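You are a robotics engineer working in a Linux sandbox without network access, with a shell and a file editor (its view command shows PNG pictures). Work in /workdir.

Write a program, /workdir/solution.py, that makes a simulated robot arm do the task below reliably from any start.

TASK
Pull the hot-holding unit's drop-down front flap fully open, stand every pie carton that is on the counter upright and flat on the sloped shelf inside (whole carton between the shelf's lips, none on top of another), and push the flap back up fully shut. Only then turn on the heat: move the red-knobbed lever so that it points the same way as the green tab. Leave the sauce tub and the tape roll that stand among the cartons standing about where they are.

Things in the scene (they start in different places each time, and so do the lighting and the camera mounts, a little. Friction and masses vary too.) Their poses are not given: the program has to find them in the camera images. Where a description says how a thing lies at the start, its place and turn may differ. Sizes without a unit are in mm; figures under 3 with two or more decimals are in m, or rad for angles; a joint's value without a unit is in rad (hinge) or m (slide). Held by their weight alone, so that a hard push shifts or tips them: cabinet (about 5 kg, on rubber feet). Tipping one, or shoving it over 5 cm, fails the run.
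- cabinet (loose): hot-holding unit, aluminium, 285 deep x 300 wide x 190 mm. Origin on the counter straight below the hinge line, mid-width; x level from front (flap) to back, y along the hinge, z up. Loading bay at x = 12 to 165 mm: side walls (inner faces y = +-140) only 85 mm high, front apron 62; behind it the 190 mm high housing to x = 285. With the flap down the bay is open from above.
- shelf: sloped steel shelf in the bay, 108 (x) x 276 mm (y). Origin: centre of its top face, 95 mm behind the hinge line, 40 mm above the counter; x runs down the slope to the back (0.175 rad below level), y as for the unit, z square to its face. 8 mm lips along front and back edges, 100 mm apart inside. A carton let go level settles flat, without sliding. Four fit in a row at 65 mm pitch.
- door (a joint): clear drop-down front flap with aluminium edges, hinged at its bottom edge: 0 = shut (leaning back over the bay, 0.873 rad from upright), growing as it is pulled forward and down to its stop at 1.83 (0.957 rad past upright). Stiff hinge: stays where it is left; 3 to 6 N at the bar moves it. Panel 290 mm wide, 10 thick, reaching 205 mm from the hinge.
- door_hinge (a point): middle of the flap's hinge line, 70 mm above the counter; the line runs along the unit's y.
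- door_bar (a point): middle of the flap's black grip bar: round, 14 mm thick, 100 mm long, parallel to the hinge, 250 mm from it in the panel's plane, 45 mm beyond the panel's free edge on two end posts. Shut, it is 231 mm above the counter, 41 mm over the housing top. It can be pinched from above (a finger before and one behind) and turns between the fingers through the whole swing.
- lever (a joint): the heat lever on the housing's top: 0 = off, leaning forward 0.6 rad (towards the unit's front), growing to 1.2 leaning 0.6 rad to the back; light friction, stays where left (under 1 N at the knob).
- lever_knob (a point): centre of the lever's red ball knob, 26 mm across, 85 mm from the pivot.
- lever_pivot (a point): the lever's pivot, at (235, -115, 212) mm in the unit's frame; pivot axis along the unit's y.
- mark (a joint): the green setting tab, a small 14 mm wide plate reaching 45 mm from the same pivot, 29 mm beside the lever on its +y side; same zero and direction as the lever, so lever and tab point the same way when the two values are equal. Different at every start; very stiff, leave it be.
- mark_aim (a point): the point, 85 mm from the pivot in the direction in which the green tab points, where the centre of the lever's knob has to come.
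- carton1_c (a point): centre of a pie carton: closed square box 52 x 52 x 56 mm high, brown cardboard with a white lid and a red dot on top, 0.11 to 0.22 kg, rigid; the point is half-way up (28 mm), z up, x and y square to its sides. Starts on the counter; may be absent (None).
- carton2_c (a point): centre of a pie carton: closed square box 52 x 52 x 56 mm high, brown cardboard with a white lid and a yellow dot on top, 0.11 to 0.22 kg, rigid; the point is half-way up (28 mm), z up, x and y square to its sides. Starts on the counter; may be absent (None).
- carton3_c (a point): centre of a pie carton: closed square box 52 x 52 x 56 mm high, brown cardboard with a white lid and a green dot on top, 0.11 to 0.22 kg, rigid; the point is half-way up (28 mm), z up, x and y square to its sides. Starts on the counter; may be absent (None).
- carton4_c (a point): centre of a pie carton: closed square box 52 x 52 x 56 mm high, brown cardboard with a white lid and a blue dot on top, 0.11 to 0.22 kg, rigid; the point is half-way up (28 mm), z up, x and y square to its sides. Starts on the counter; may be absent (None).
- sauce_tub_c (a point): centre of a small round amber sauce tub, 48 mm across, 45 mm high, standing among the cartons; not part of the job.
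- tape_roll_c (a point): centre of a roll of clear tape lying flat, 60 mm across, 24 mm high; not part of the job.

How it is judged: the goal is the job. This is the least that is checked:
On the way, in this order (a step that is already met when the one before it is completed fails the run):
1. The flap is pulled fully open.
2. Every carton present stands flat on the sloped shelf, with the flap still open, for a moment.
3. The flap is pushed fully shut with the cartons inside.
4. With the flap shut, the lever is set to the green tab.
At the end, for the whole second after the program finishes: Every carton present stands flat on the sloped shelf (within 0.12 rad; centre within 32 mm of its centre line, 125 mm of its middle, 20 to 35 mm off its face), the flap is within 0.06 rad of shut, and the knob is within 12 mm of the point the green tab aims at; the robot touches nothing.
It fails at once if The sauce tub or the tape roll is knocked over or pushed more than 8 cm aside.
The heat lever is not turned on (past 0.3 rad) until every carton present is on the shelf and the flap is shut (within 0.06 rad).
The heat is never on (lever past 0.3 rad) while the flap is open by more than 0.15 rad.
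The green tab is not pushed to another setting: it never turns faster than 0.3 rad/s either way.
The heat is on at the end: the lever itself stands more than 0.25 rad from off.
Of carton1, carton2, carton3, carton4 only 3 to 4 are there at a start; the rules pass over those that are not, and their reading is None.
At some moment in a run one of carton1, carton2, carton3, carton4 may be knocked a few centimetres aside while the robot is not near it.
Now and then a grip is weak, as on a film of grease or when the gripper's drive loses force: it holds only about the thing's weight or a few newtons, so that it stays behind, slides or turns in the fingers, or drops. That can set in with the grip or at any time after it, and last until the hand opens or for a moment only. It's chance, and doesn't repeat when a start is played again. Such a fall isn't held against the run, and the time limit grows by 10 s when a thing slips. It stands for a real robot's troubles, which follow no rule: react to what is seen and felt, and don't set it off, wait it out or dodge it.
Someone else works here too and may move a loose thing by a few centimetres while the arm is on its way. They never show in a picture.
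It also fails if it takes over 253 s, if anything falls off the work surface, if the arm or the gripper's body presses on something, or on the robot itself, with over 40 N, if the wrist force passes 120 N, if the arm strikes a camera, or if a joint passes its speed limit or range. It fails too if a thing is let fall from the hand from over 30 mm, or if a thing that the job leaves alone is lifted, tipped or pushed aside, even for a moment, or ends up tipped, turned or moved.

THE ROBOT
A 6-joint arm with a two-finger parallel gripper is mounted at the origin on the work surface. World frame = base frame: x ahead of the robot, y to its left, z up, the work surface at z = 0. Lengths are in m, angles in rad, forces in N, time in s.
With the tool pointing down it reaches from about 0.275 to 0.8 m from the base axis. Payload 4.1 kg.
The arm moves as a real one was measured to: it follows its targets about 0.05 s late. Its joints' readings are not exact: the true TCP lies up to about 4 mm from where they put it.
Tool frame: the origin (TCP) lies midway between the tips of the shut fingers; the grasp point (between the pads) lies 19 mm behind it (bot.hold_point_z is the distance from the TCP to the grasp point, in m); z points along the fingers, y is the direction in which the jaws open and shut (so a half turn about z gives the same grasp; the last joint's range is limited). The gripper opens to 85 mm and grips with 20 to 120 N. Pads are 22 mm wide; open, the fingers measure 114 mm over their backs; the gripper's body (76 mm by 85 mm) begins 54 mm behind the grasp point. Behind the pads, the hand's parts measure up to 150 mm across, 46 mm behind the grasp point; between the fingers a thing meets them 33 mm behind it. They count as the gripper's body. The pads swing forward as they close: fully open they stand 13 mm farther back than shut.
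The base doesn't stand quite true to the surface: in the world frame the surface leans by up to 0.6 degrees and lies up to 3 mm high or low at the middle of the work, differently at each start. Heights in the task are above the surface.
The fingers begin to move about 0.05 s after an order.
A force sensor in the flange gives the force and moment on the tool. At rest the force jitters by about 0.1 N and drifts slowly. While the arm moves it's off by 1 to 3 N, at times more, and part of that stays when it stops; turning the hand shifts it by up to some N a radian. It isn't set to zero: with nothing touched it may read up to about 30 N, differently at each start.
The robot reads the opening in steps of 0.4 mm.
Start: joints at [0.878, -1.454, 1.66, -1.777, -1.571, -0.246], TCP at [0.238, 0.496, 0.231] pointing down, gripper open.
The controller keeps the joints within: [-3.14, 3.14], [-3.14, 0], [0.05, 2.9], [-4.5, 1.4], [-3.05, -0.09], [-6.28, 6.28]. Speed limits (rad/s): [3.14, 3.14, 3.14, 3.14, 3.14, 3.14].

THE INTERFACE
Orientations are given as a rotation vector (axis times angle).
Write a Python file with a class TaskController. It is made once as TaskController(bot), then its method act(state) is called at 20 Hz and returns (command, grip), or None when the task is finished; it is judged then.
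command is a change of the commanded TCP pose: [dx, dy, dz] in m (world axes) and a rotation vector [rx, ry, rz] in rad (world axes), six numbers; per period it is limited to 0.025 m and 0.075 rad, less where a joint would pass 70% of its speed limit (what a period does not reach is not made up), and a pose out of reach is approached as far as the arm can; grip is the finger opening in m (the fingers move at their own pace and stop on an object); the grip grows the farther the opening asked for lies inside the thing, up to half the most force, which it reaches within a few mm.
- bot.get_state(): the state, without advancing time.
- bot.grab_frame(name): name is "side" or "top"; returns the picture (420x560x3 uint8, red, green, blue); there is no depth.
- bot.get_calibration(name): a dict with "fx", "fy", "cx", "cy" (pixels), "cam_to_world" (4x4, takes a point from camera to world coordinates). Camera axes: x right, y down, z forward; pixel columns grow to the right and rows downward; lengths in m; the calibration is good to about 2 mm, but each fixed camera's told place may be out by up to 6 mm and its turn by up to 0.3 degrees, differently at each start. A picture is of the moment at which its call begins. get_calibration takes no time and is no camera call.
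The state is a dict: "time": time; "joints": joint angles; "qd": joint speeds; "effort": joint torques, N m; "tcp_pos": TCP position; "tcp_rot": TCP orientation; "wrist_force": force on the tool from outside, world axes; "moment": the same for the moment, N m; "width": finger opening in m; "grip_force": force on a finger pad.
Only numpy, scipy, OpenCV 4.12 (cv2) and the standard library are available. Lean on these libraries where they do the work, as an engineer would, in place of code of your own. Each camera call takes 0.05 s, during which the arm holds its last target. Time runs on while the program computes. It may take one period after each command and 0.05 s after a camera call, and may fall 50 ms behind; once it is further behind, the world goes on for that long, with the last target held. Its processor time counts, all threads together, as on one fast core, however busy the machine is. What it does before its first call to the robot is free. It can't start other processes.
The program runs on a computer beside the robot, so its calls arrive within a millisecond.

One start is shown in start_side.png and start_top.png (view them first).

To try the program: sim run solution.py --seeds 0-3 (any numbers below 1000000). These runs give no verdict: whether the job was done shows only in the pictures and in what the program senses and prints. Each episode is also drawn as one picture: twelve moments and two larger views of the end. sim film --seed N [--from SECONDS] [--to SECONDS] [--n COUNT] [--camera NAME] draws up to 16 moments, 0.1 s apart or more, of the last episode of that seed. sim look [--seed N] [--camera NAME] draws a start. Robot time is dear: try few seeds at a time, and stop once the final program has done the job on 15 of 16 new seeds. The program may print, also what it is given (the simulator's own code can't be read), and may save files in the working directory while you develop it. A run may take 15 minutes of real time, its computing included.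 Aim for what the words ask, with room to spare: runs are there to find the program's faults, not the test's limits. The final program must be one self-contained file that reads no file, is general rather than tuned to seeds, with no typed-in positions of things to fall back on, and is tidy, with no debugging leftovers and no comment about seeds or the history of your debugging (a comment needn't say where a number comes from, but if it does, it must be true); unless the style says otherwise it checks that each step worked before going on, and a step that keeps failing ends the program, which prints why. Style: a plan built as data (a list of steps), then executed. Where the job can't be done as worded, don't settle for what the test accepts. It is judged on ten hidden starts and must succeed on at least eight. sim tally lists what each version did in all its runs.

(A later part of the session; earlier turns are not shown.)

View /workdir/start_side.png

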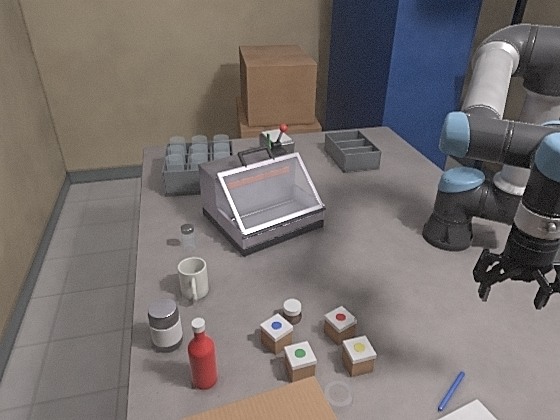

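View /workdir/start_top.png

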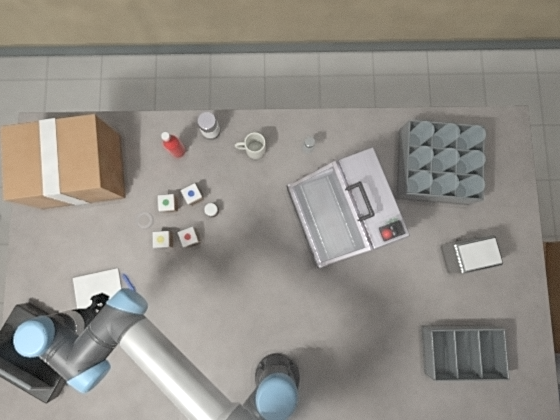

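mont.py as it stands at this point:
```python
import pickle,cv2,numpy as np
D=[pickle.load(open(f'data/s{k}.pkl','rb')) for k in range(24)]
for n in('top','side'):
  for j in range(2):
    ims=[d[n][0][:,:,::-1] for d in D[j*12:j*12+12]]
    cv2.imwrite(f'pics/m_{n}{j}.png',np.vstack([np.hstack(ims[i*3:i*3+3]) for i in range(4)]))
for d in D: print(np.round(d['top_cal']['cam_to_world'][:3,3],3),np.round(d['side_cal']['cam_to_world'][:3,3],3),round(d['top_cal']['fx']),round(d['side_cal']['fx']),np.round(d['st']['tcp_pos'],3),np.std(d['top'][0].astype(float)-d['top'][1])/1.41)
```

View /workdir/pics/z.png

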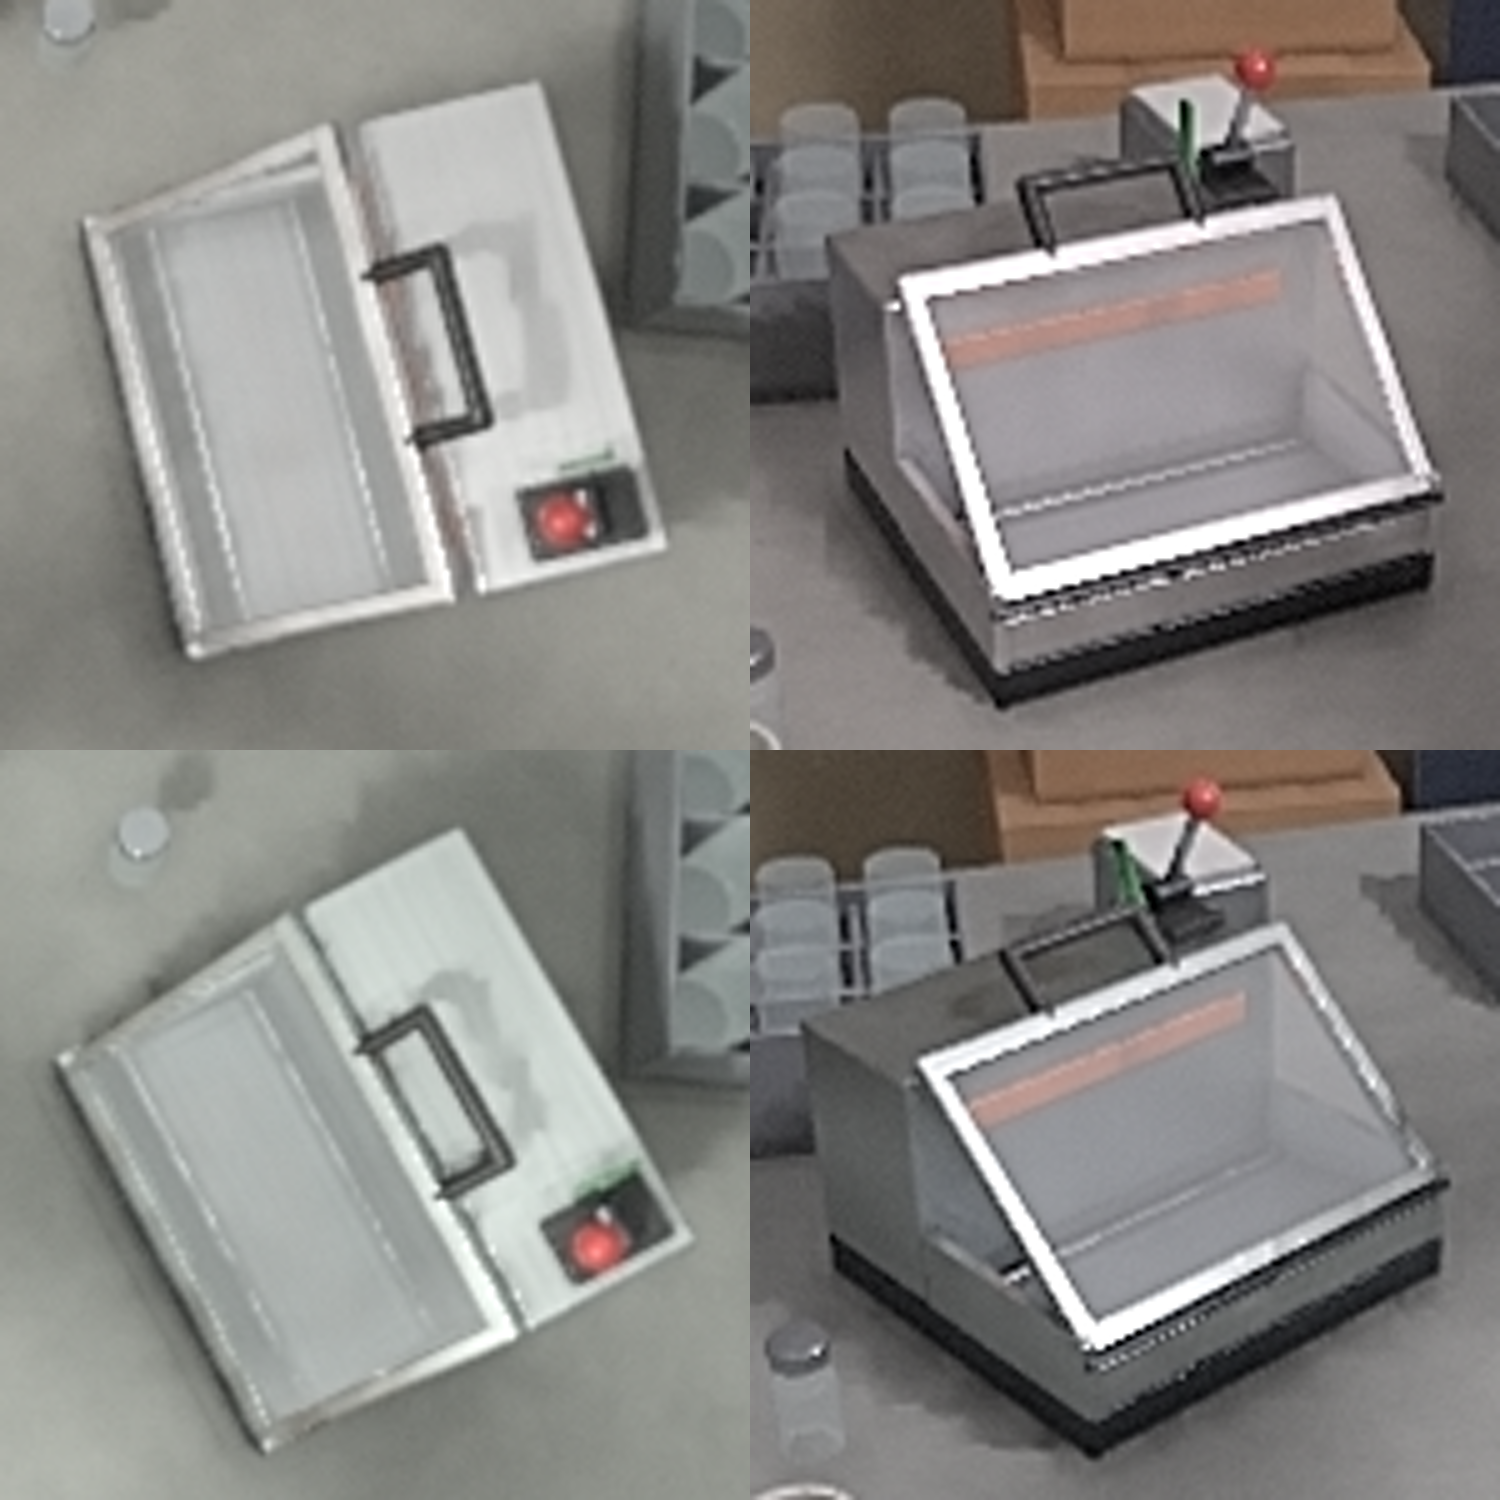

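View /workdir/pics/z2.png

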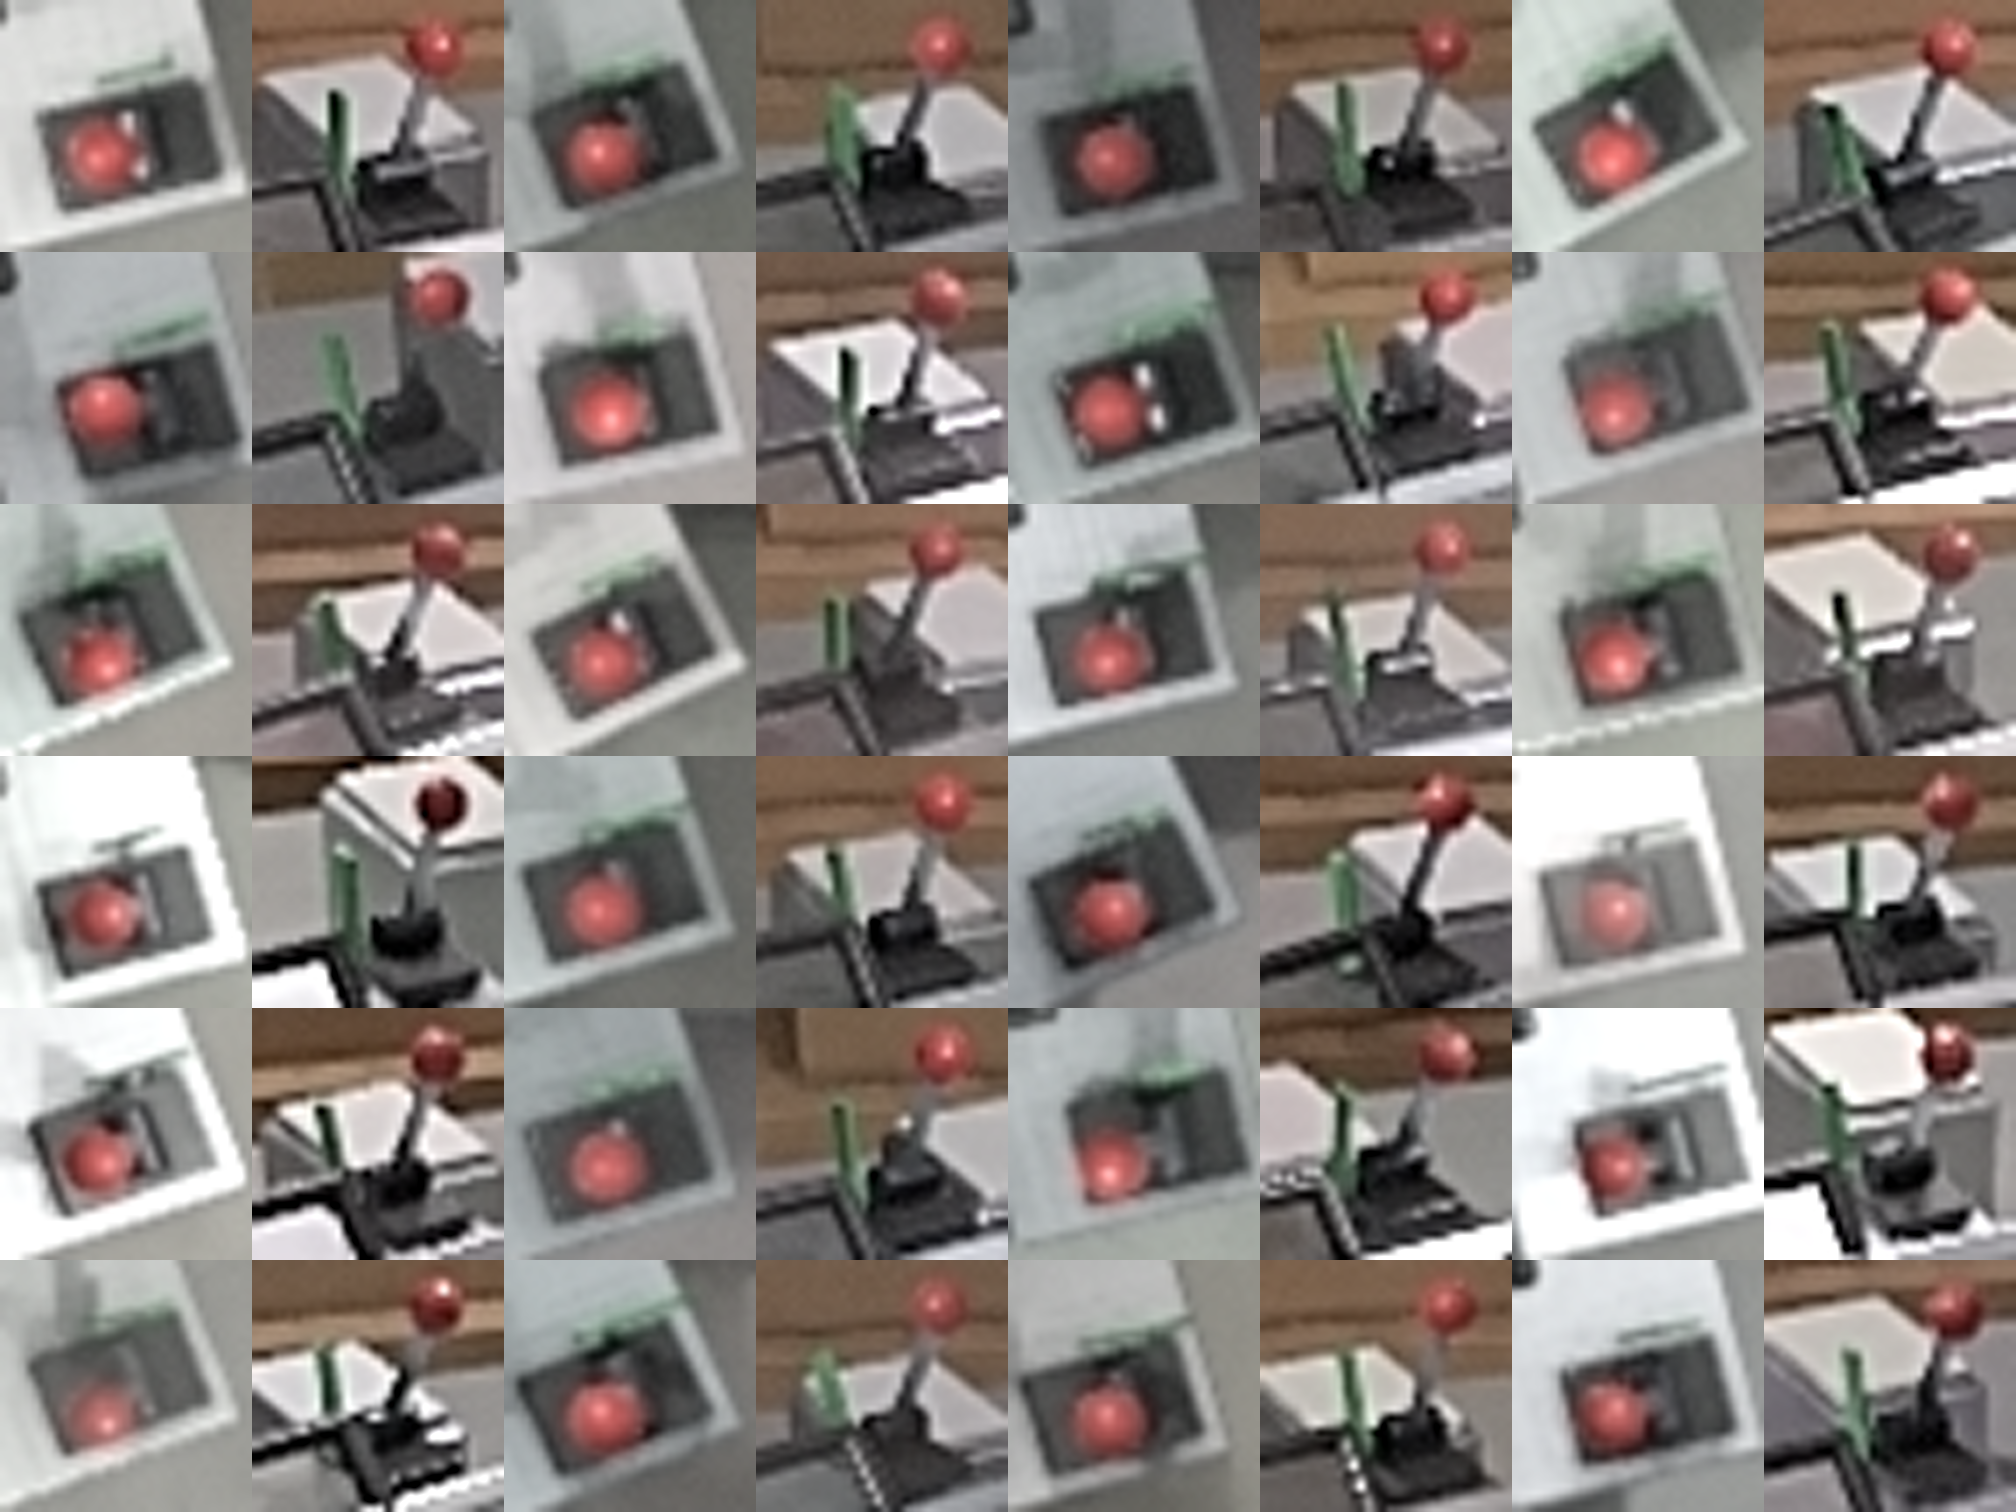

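```bash
cd /workdir; cat > v0.py <<'E'
import pickle,cv2,numpy as np
from scipy.optimize import minimize
from scipy.ndimage import map_coordinates
D=[pickle.load(open(f'data/s{k}.pkl','rb')) for k in range(24)]
def proj(c,P):
    T=c['cam_to_world']; q=(P-T[:3,3])@T[:3,:3]
    return np.stack([c['fx']*q[...,0]/q[...,2]+c['cx'],c['fy']*q[...,1]/q[...,2]+c['cy']],-1)
def back(c,uv,z):
    T=c['cam_to_world']; d=T[:3,:3]@[(uv[0]-c['cx'])/c['fx'],(uv[1]-c['cy'])/c['fy'],1]
    return T[:3,3]+d*(z-T[2,3])/d[2]
def W(p,L):
    c,s=np.cos(p[2]),np.sin(p[2]); return L@np.array([[c,s,0],[-s,c,0],[0,0,1]])+[p[0],p[1],0]
def door(r,y,n=0,a=.873): return np.array([r*np.sin(a)-n*np.cos(a),y,70+r*np.cos(a)+n*np.sin(a)])
E=[((165,-150,190),(165,150,190)),((285,-150,190),(285,150,190)),((165,150,190),(285,150,190)),((165,-150,190),(285,-150,190)),
 (door(205,-145,5),door(205,145,5)),(door(0,-145,5),door(205,-145,5)),(door(0,145,5),door(205,145,5))]
E=np.array(E,float)/1e3
B=np.array([(door(250,-50),door(250,50))])/1e3
def samp(E,n=15):
    t=np.linspace(.05,.95,n)[None,:,None]; return (E[:,:1]*(1-t)+E[:,1:]*t).reshape(-1,3),np.repeat(E[:,1]-E[:,0],n,0)
P,Tn=samp(E); PB,_=samp(B)
def fit(d,n,p0=None):
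    c=d[n+'_cal']; im=np.mean(d[n],0).astype(np.float32); g=np.log(im.mean(2)+20)
    gs=cv2.GaussianBlur(g,(0,0),.8); gx=cv2.Sobel(gs,-1,1,0)/8; gy=cv2.Sobel(gs,-1,0,1)/8
    dark=cv2.GaussianBlur(g,(0,0),4)-cv2.GaussianBlur(g,(0,0),1.5)
    r=im[...,0]-np.maximum(im[...,1],im[...,2]); r=cv2.GaussianBlur(r,(0,0),2)-cv2.GaussianBlur(r,(0,0),6)
    K=np.array([.187,-.115,.282])
    def S(a,uv): return map_coordinates(a,uv[...,::-1].T,order=1)
    def sc(p):
        uv=proj(c,W(p,P)); t=proj(c,W(p,P+Tn*.01))-uv; t/=np.linalg.norm(t,axis=1)[:,None]
        return np.tanh(abs(S(gx,uv)*t[:,1]-S(gy,uv)*t[:,0])/.1).mean()+.3*S(dark,proj(c,W(p,PB))).mean()
    if p0 is None:
        y,x=np.unravel_index(np.argmax(r[190:280,340:460]),(90,120)); k=back(c,(x+340,y+190),.282)
        C=[np.r_[k[:2]-W([0,0,a],K)[:2],a] for a in np.arange(-2,-.5,.01)]
        p0=max(C,key=sc)
    o=minimize(lambda p:-sc(p),p0,method='Nelder-Mead',options=dict(initial_simplex=np.vstack([p0,p0+np.diag([.003,.003,.01])]),xatol=1e-4))
    return o.x,-o.fun
if __name__=='__main__':
    R=[]
    for d in D:
        p,s=fit(d,'top'); q,s2=max((fit(d,'side',p+[a,b,0]) for a in(-.008,0,.008) for b in(-.008,0,.008)),key=lambda t:t[1])
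        print(np.round(p,3),round(s,2),np.round((q-p)*1e3,1),round(s2,2)); R.append((p,q))
    pickle.dump(R,open('R0.pkl','wb'))
    def rect(n,f,U,V):
        u,v=np.meshgrid(U,V); L=f(u,v)/1e3; acc=0
        for d,r in zip(D,R):
            uv=proj(d[n+'_cal'],W(r[n=='side'],L)).astype(np.float32)
            acc=acc+cv2.remap(np.mean(d[n],0).astype(np.float32),uv[...,0],uv[...,1],cv2.INTER_CUBIC)
        im=np.clip(acc/len(D),0,255).astype(np.uint8)[:,:,::-1].copy()
        for i,x in enumerate(U):
            if x%50==0: im[::6,i]=(0,255,255)
        for i,x in enumerate(V):
            if x%50==0: im[i,::6]=(0,255,255)
        return im
    A=np.arange(-50,350,.5);Y=np.arange(200,-200,-.5);Z=np.arange(350,-50,-.5)
    a=rect('top',lambda u,v:np.stack([u,v,0*u+190],-1),A,Y)
    b=rect('top',lambda u,v:np.moveaxis(door(u,v,5),0,-1),A,Y)
    c=rect('side',lambda u,v:np.moveaxis(door(u,v,5),0,-1),A,Y)
    e=rect('side',lambda u,v:np.stack([u,0*u+150,v],-1),A,Z)
    f=rect('side',lambda u,v:np.stack([0*u,u,v],-1),Y,Z)
    g=rect('side',lambda u,v:np.stack([u,v,0*u+190],-1),A,Y)
    cv2.imwrite('pics/r.png',np.vstack([np.hstack([a,b]),np.hstack([c,g])]));cv2.imwrite('pics/r2.png',np.hstack([e,f]))
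E
python3 v0.py
```

View /workdir/pics/r.png

View /workdir/pics/r2.png

```text
[ 0.522 -0.082 -1.333] 0.79 [-4.1 -7.  -8.2] 0.79
[ 0.508 -0.132 -1.172] 0.59 [  3.8  -5.7 -61.5] 0.89
[ 0.521 -0.124 -1.33 ] 0.85 [ 6.  19.  19.8] 0.73
[ 0.476 -0.087 -1.107] 0.81 [ 2.5 -3.4 -7.8] 0.8
[ 0.563 -0.047 -1.233] 0.6 [ 21.4 -13.2 -40. ] 0.73
[ 0.51  -0.119 -1.331] 0.77 [ 5.7 -4.2 13. ] 0.85
[ 0.55  -0.113 -1.266] 0.71 [ 4.7 -7.  10.3] 0.79
[ 0.54  -0.121 -1.254] 0.64 [ 0.2 -2.5  0.9] 0.87
[ 0.491 -0.128 -1.165] 0.85 [ -3.9 -21.5  30.6] 0.79
[ 0.528 -0.109 -1.158] 0.82 [-1.  13.1 12.7] 0.71
[ 0.513 -0.152 -1.299] 0.87 [  2.9  12.9 -14.4] 0.81
[ 0.484 -0.07  -1.256] 0.49 [ 30.  -20.2 -77.9] 0.79
[ 0.55  -0.027 -1.322] 0.8 [  0.7 -26.1  44.4] 1.0
[ 0.508 -0.114 -1.303] 0.77 [ -9.3 -23.6  36.1] 0.76
[ 0.483 -0.091 -1.056] 0.69 [ 34.8 -18.7 -92.6] 0.75
[ 0.502 -0.134 -1.332] 0.71 [-3.7 -3.5 15. ] 0.87
[ 0.495 -0.115 -1.234] 0.75 [  7.5 -28.7  46.2] 0.94
[ 0.539 -0.135 -1.223] 0.66 [  6.8 -20.7 -40.1] 0.82
[ 0.46  -0.103 -1.332] 0.66 [ 3.  10.8 -4.9] 0.89
[ 0.532 -0.046 -1.339] 0.73 [ -0.  -20.4  38.1] 0.88
[ 0.464 -0.132 -1.218] 0.61 [  4.3 -20.9   4.9] 0.87
[ 0.486 -0.143 -1.199] 0.62 [ 0.1 -7.7 11.3] 0.79
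[ 0.481 -0.122 -1.243] 0.54 [  9.6 -10.1 -92.4] 0.87
[ 0.502 -0.081 -1.32 ] 0.85 [  1.1 -16.1  25.3] 0.85
```

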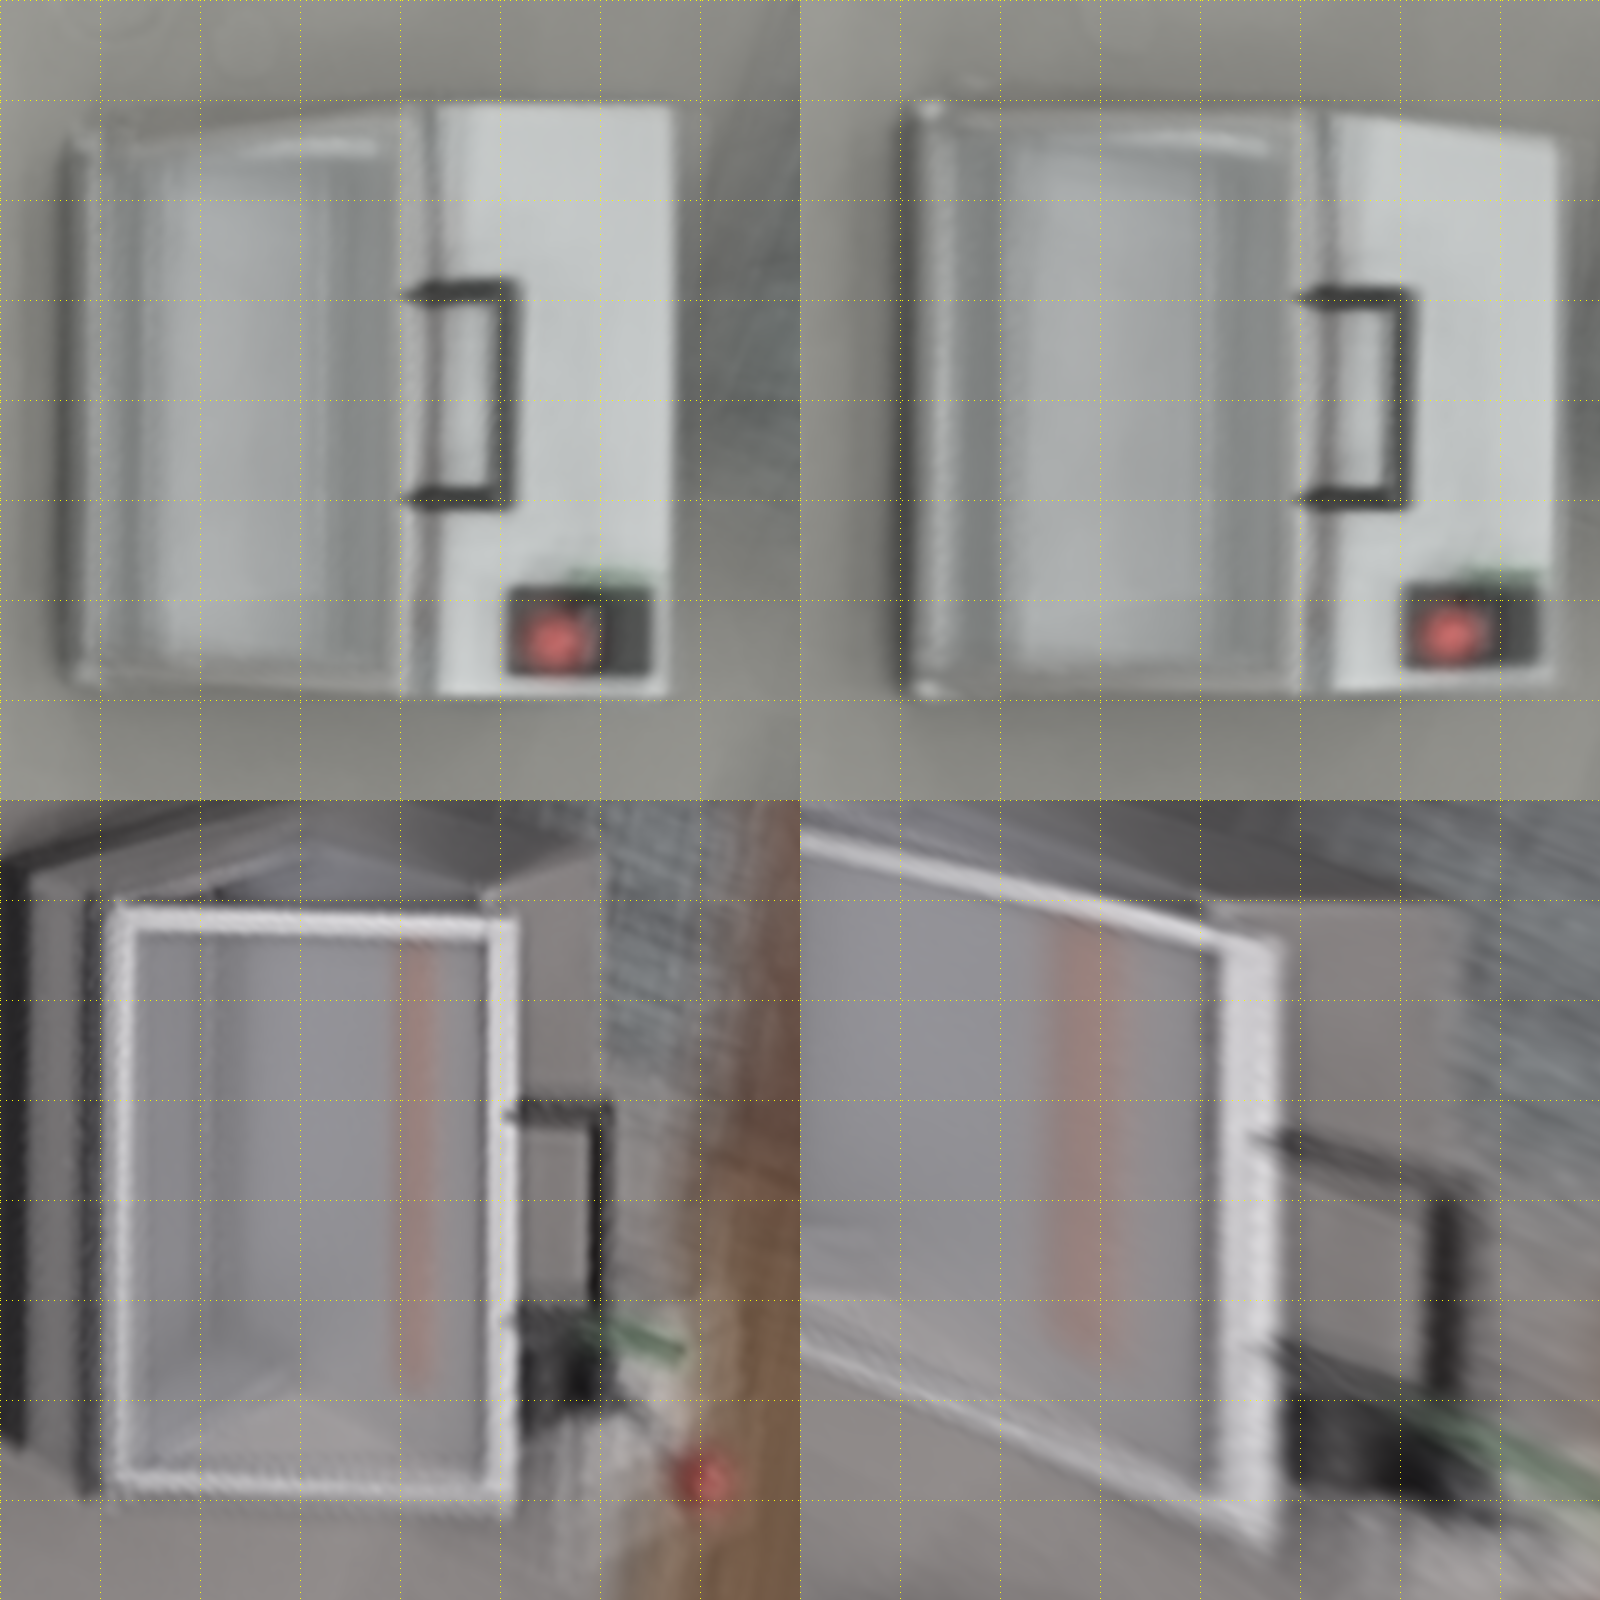

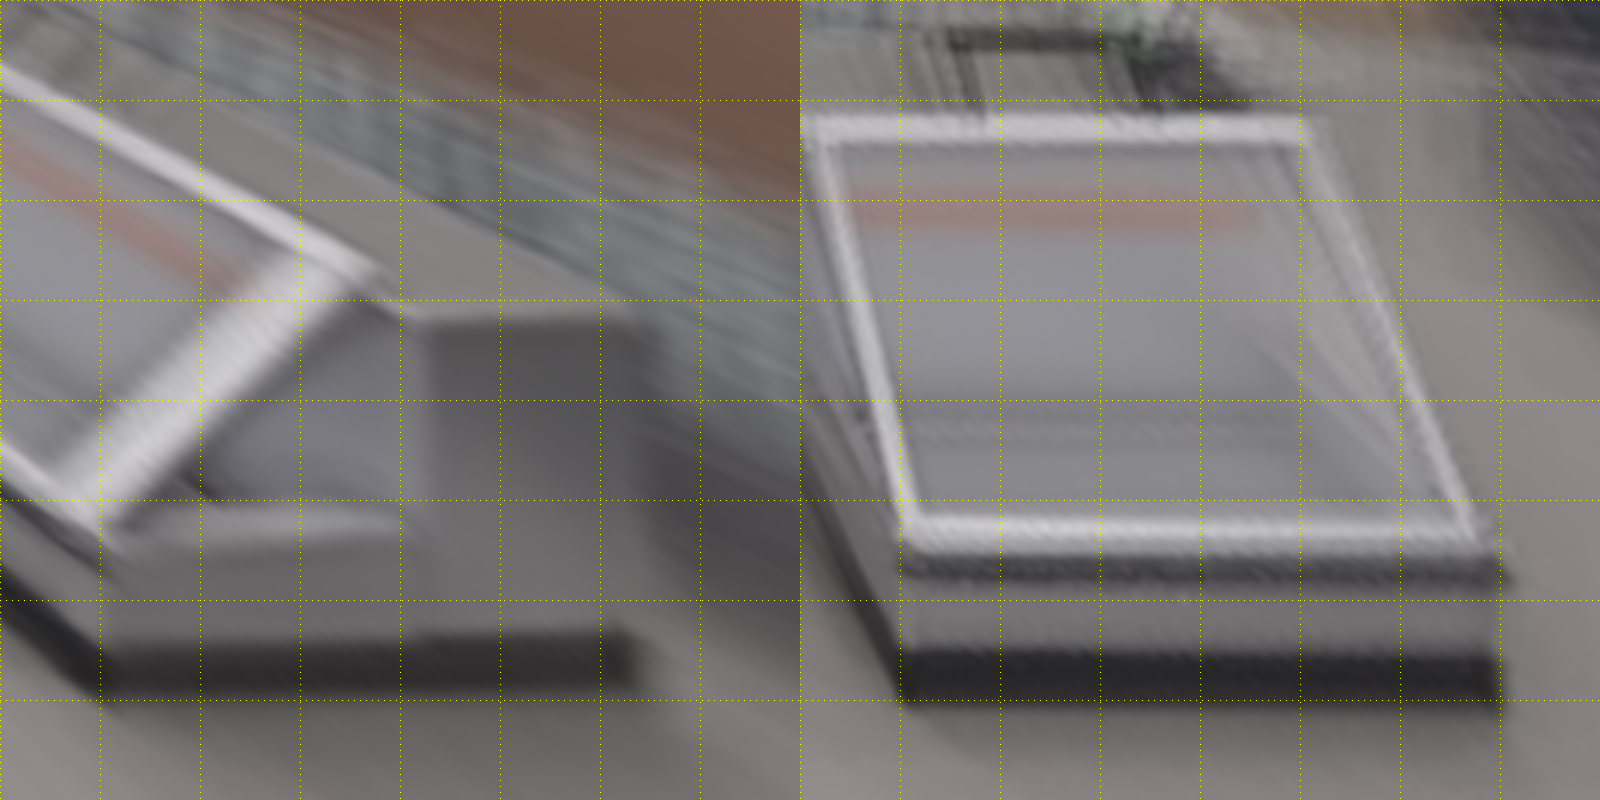

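```bash
cd /workdir; cat > zoom2.py <<'E'
from v0 import *
for n,z in(('top',.03),('side',.03)):
    T=[]
    for d in D:
        x,y=proj(d[n+'_cal'],np.array([.54,.33,z])).astype(int)
        im=np.mean(d[n],0).astype(np.uint8)[:,:,::-1]
        im=cv2.copyMakeBorder(im,0,60,0,0,0)
        h,w=(65,55) if n=='top' else (70,110)
        f=3 if n=='top' else 2.2
        T.append(cv2.resize(im[y-h:y+h,x-w:x+w],None,fx=f,fy=f,interpolation=cv2.INTER_CUBIC))
    k=6 if n=='top' else 4
    cv2.imwrite(f'pics/c_{n}.png',np.vstack([np.hstack(T[i*k:i*k+k]) for i in range(24//k)]))
E
python3 zoom2.py
```

View /workdir/pics/c_top.png

View /workdir/pics/c_side.png

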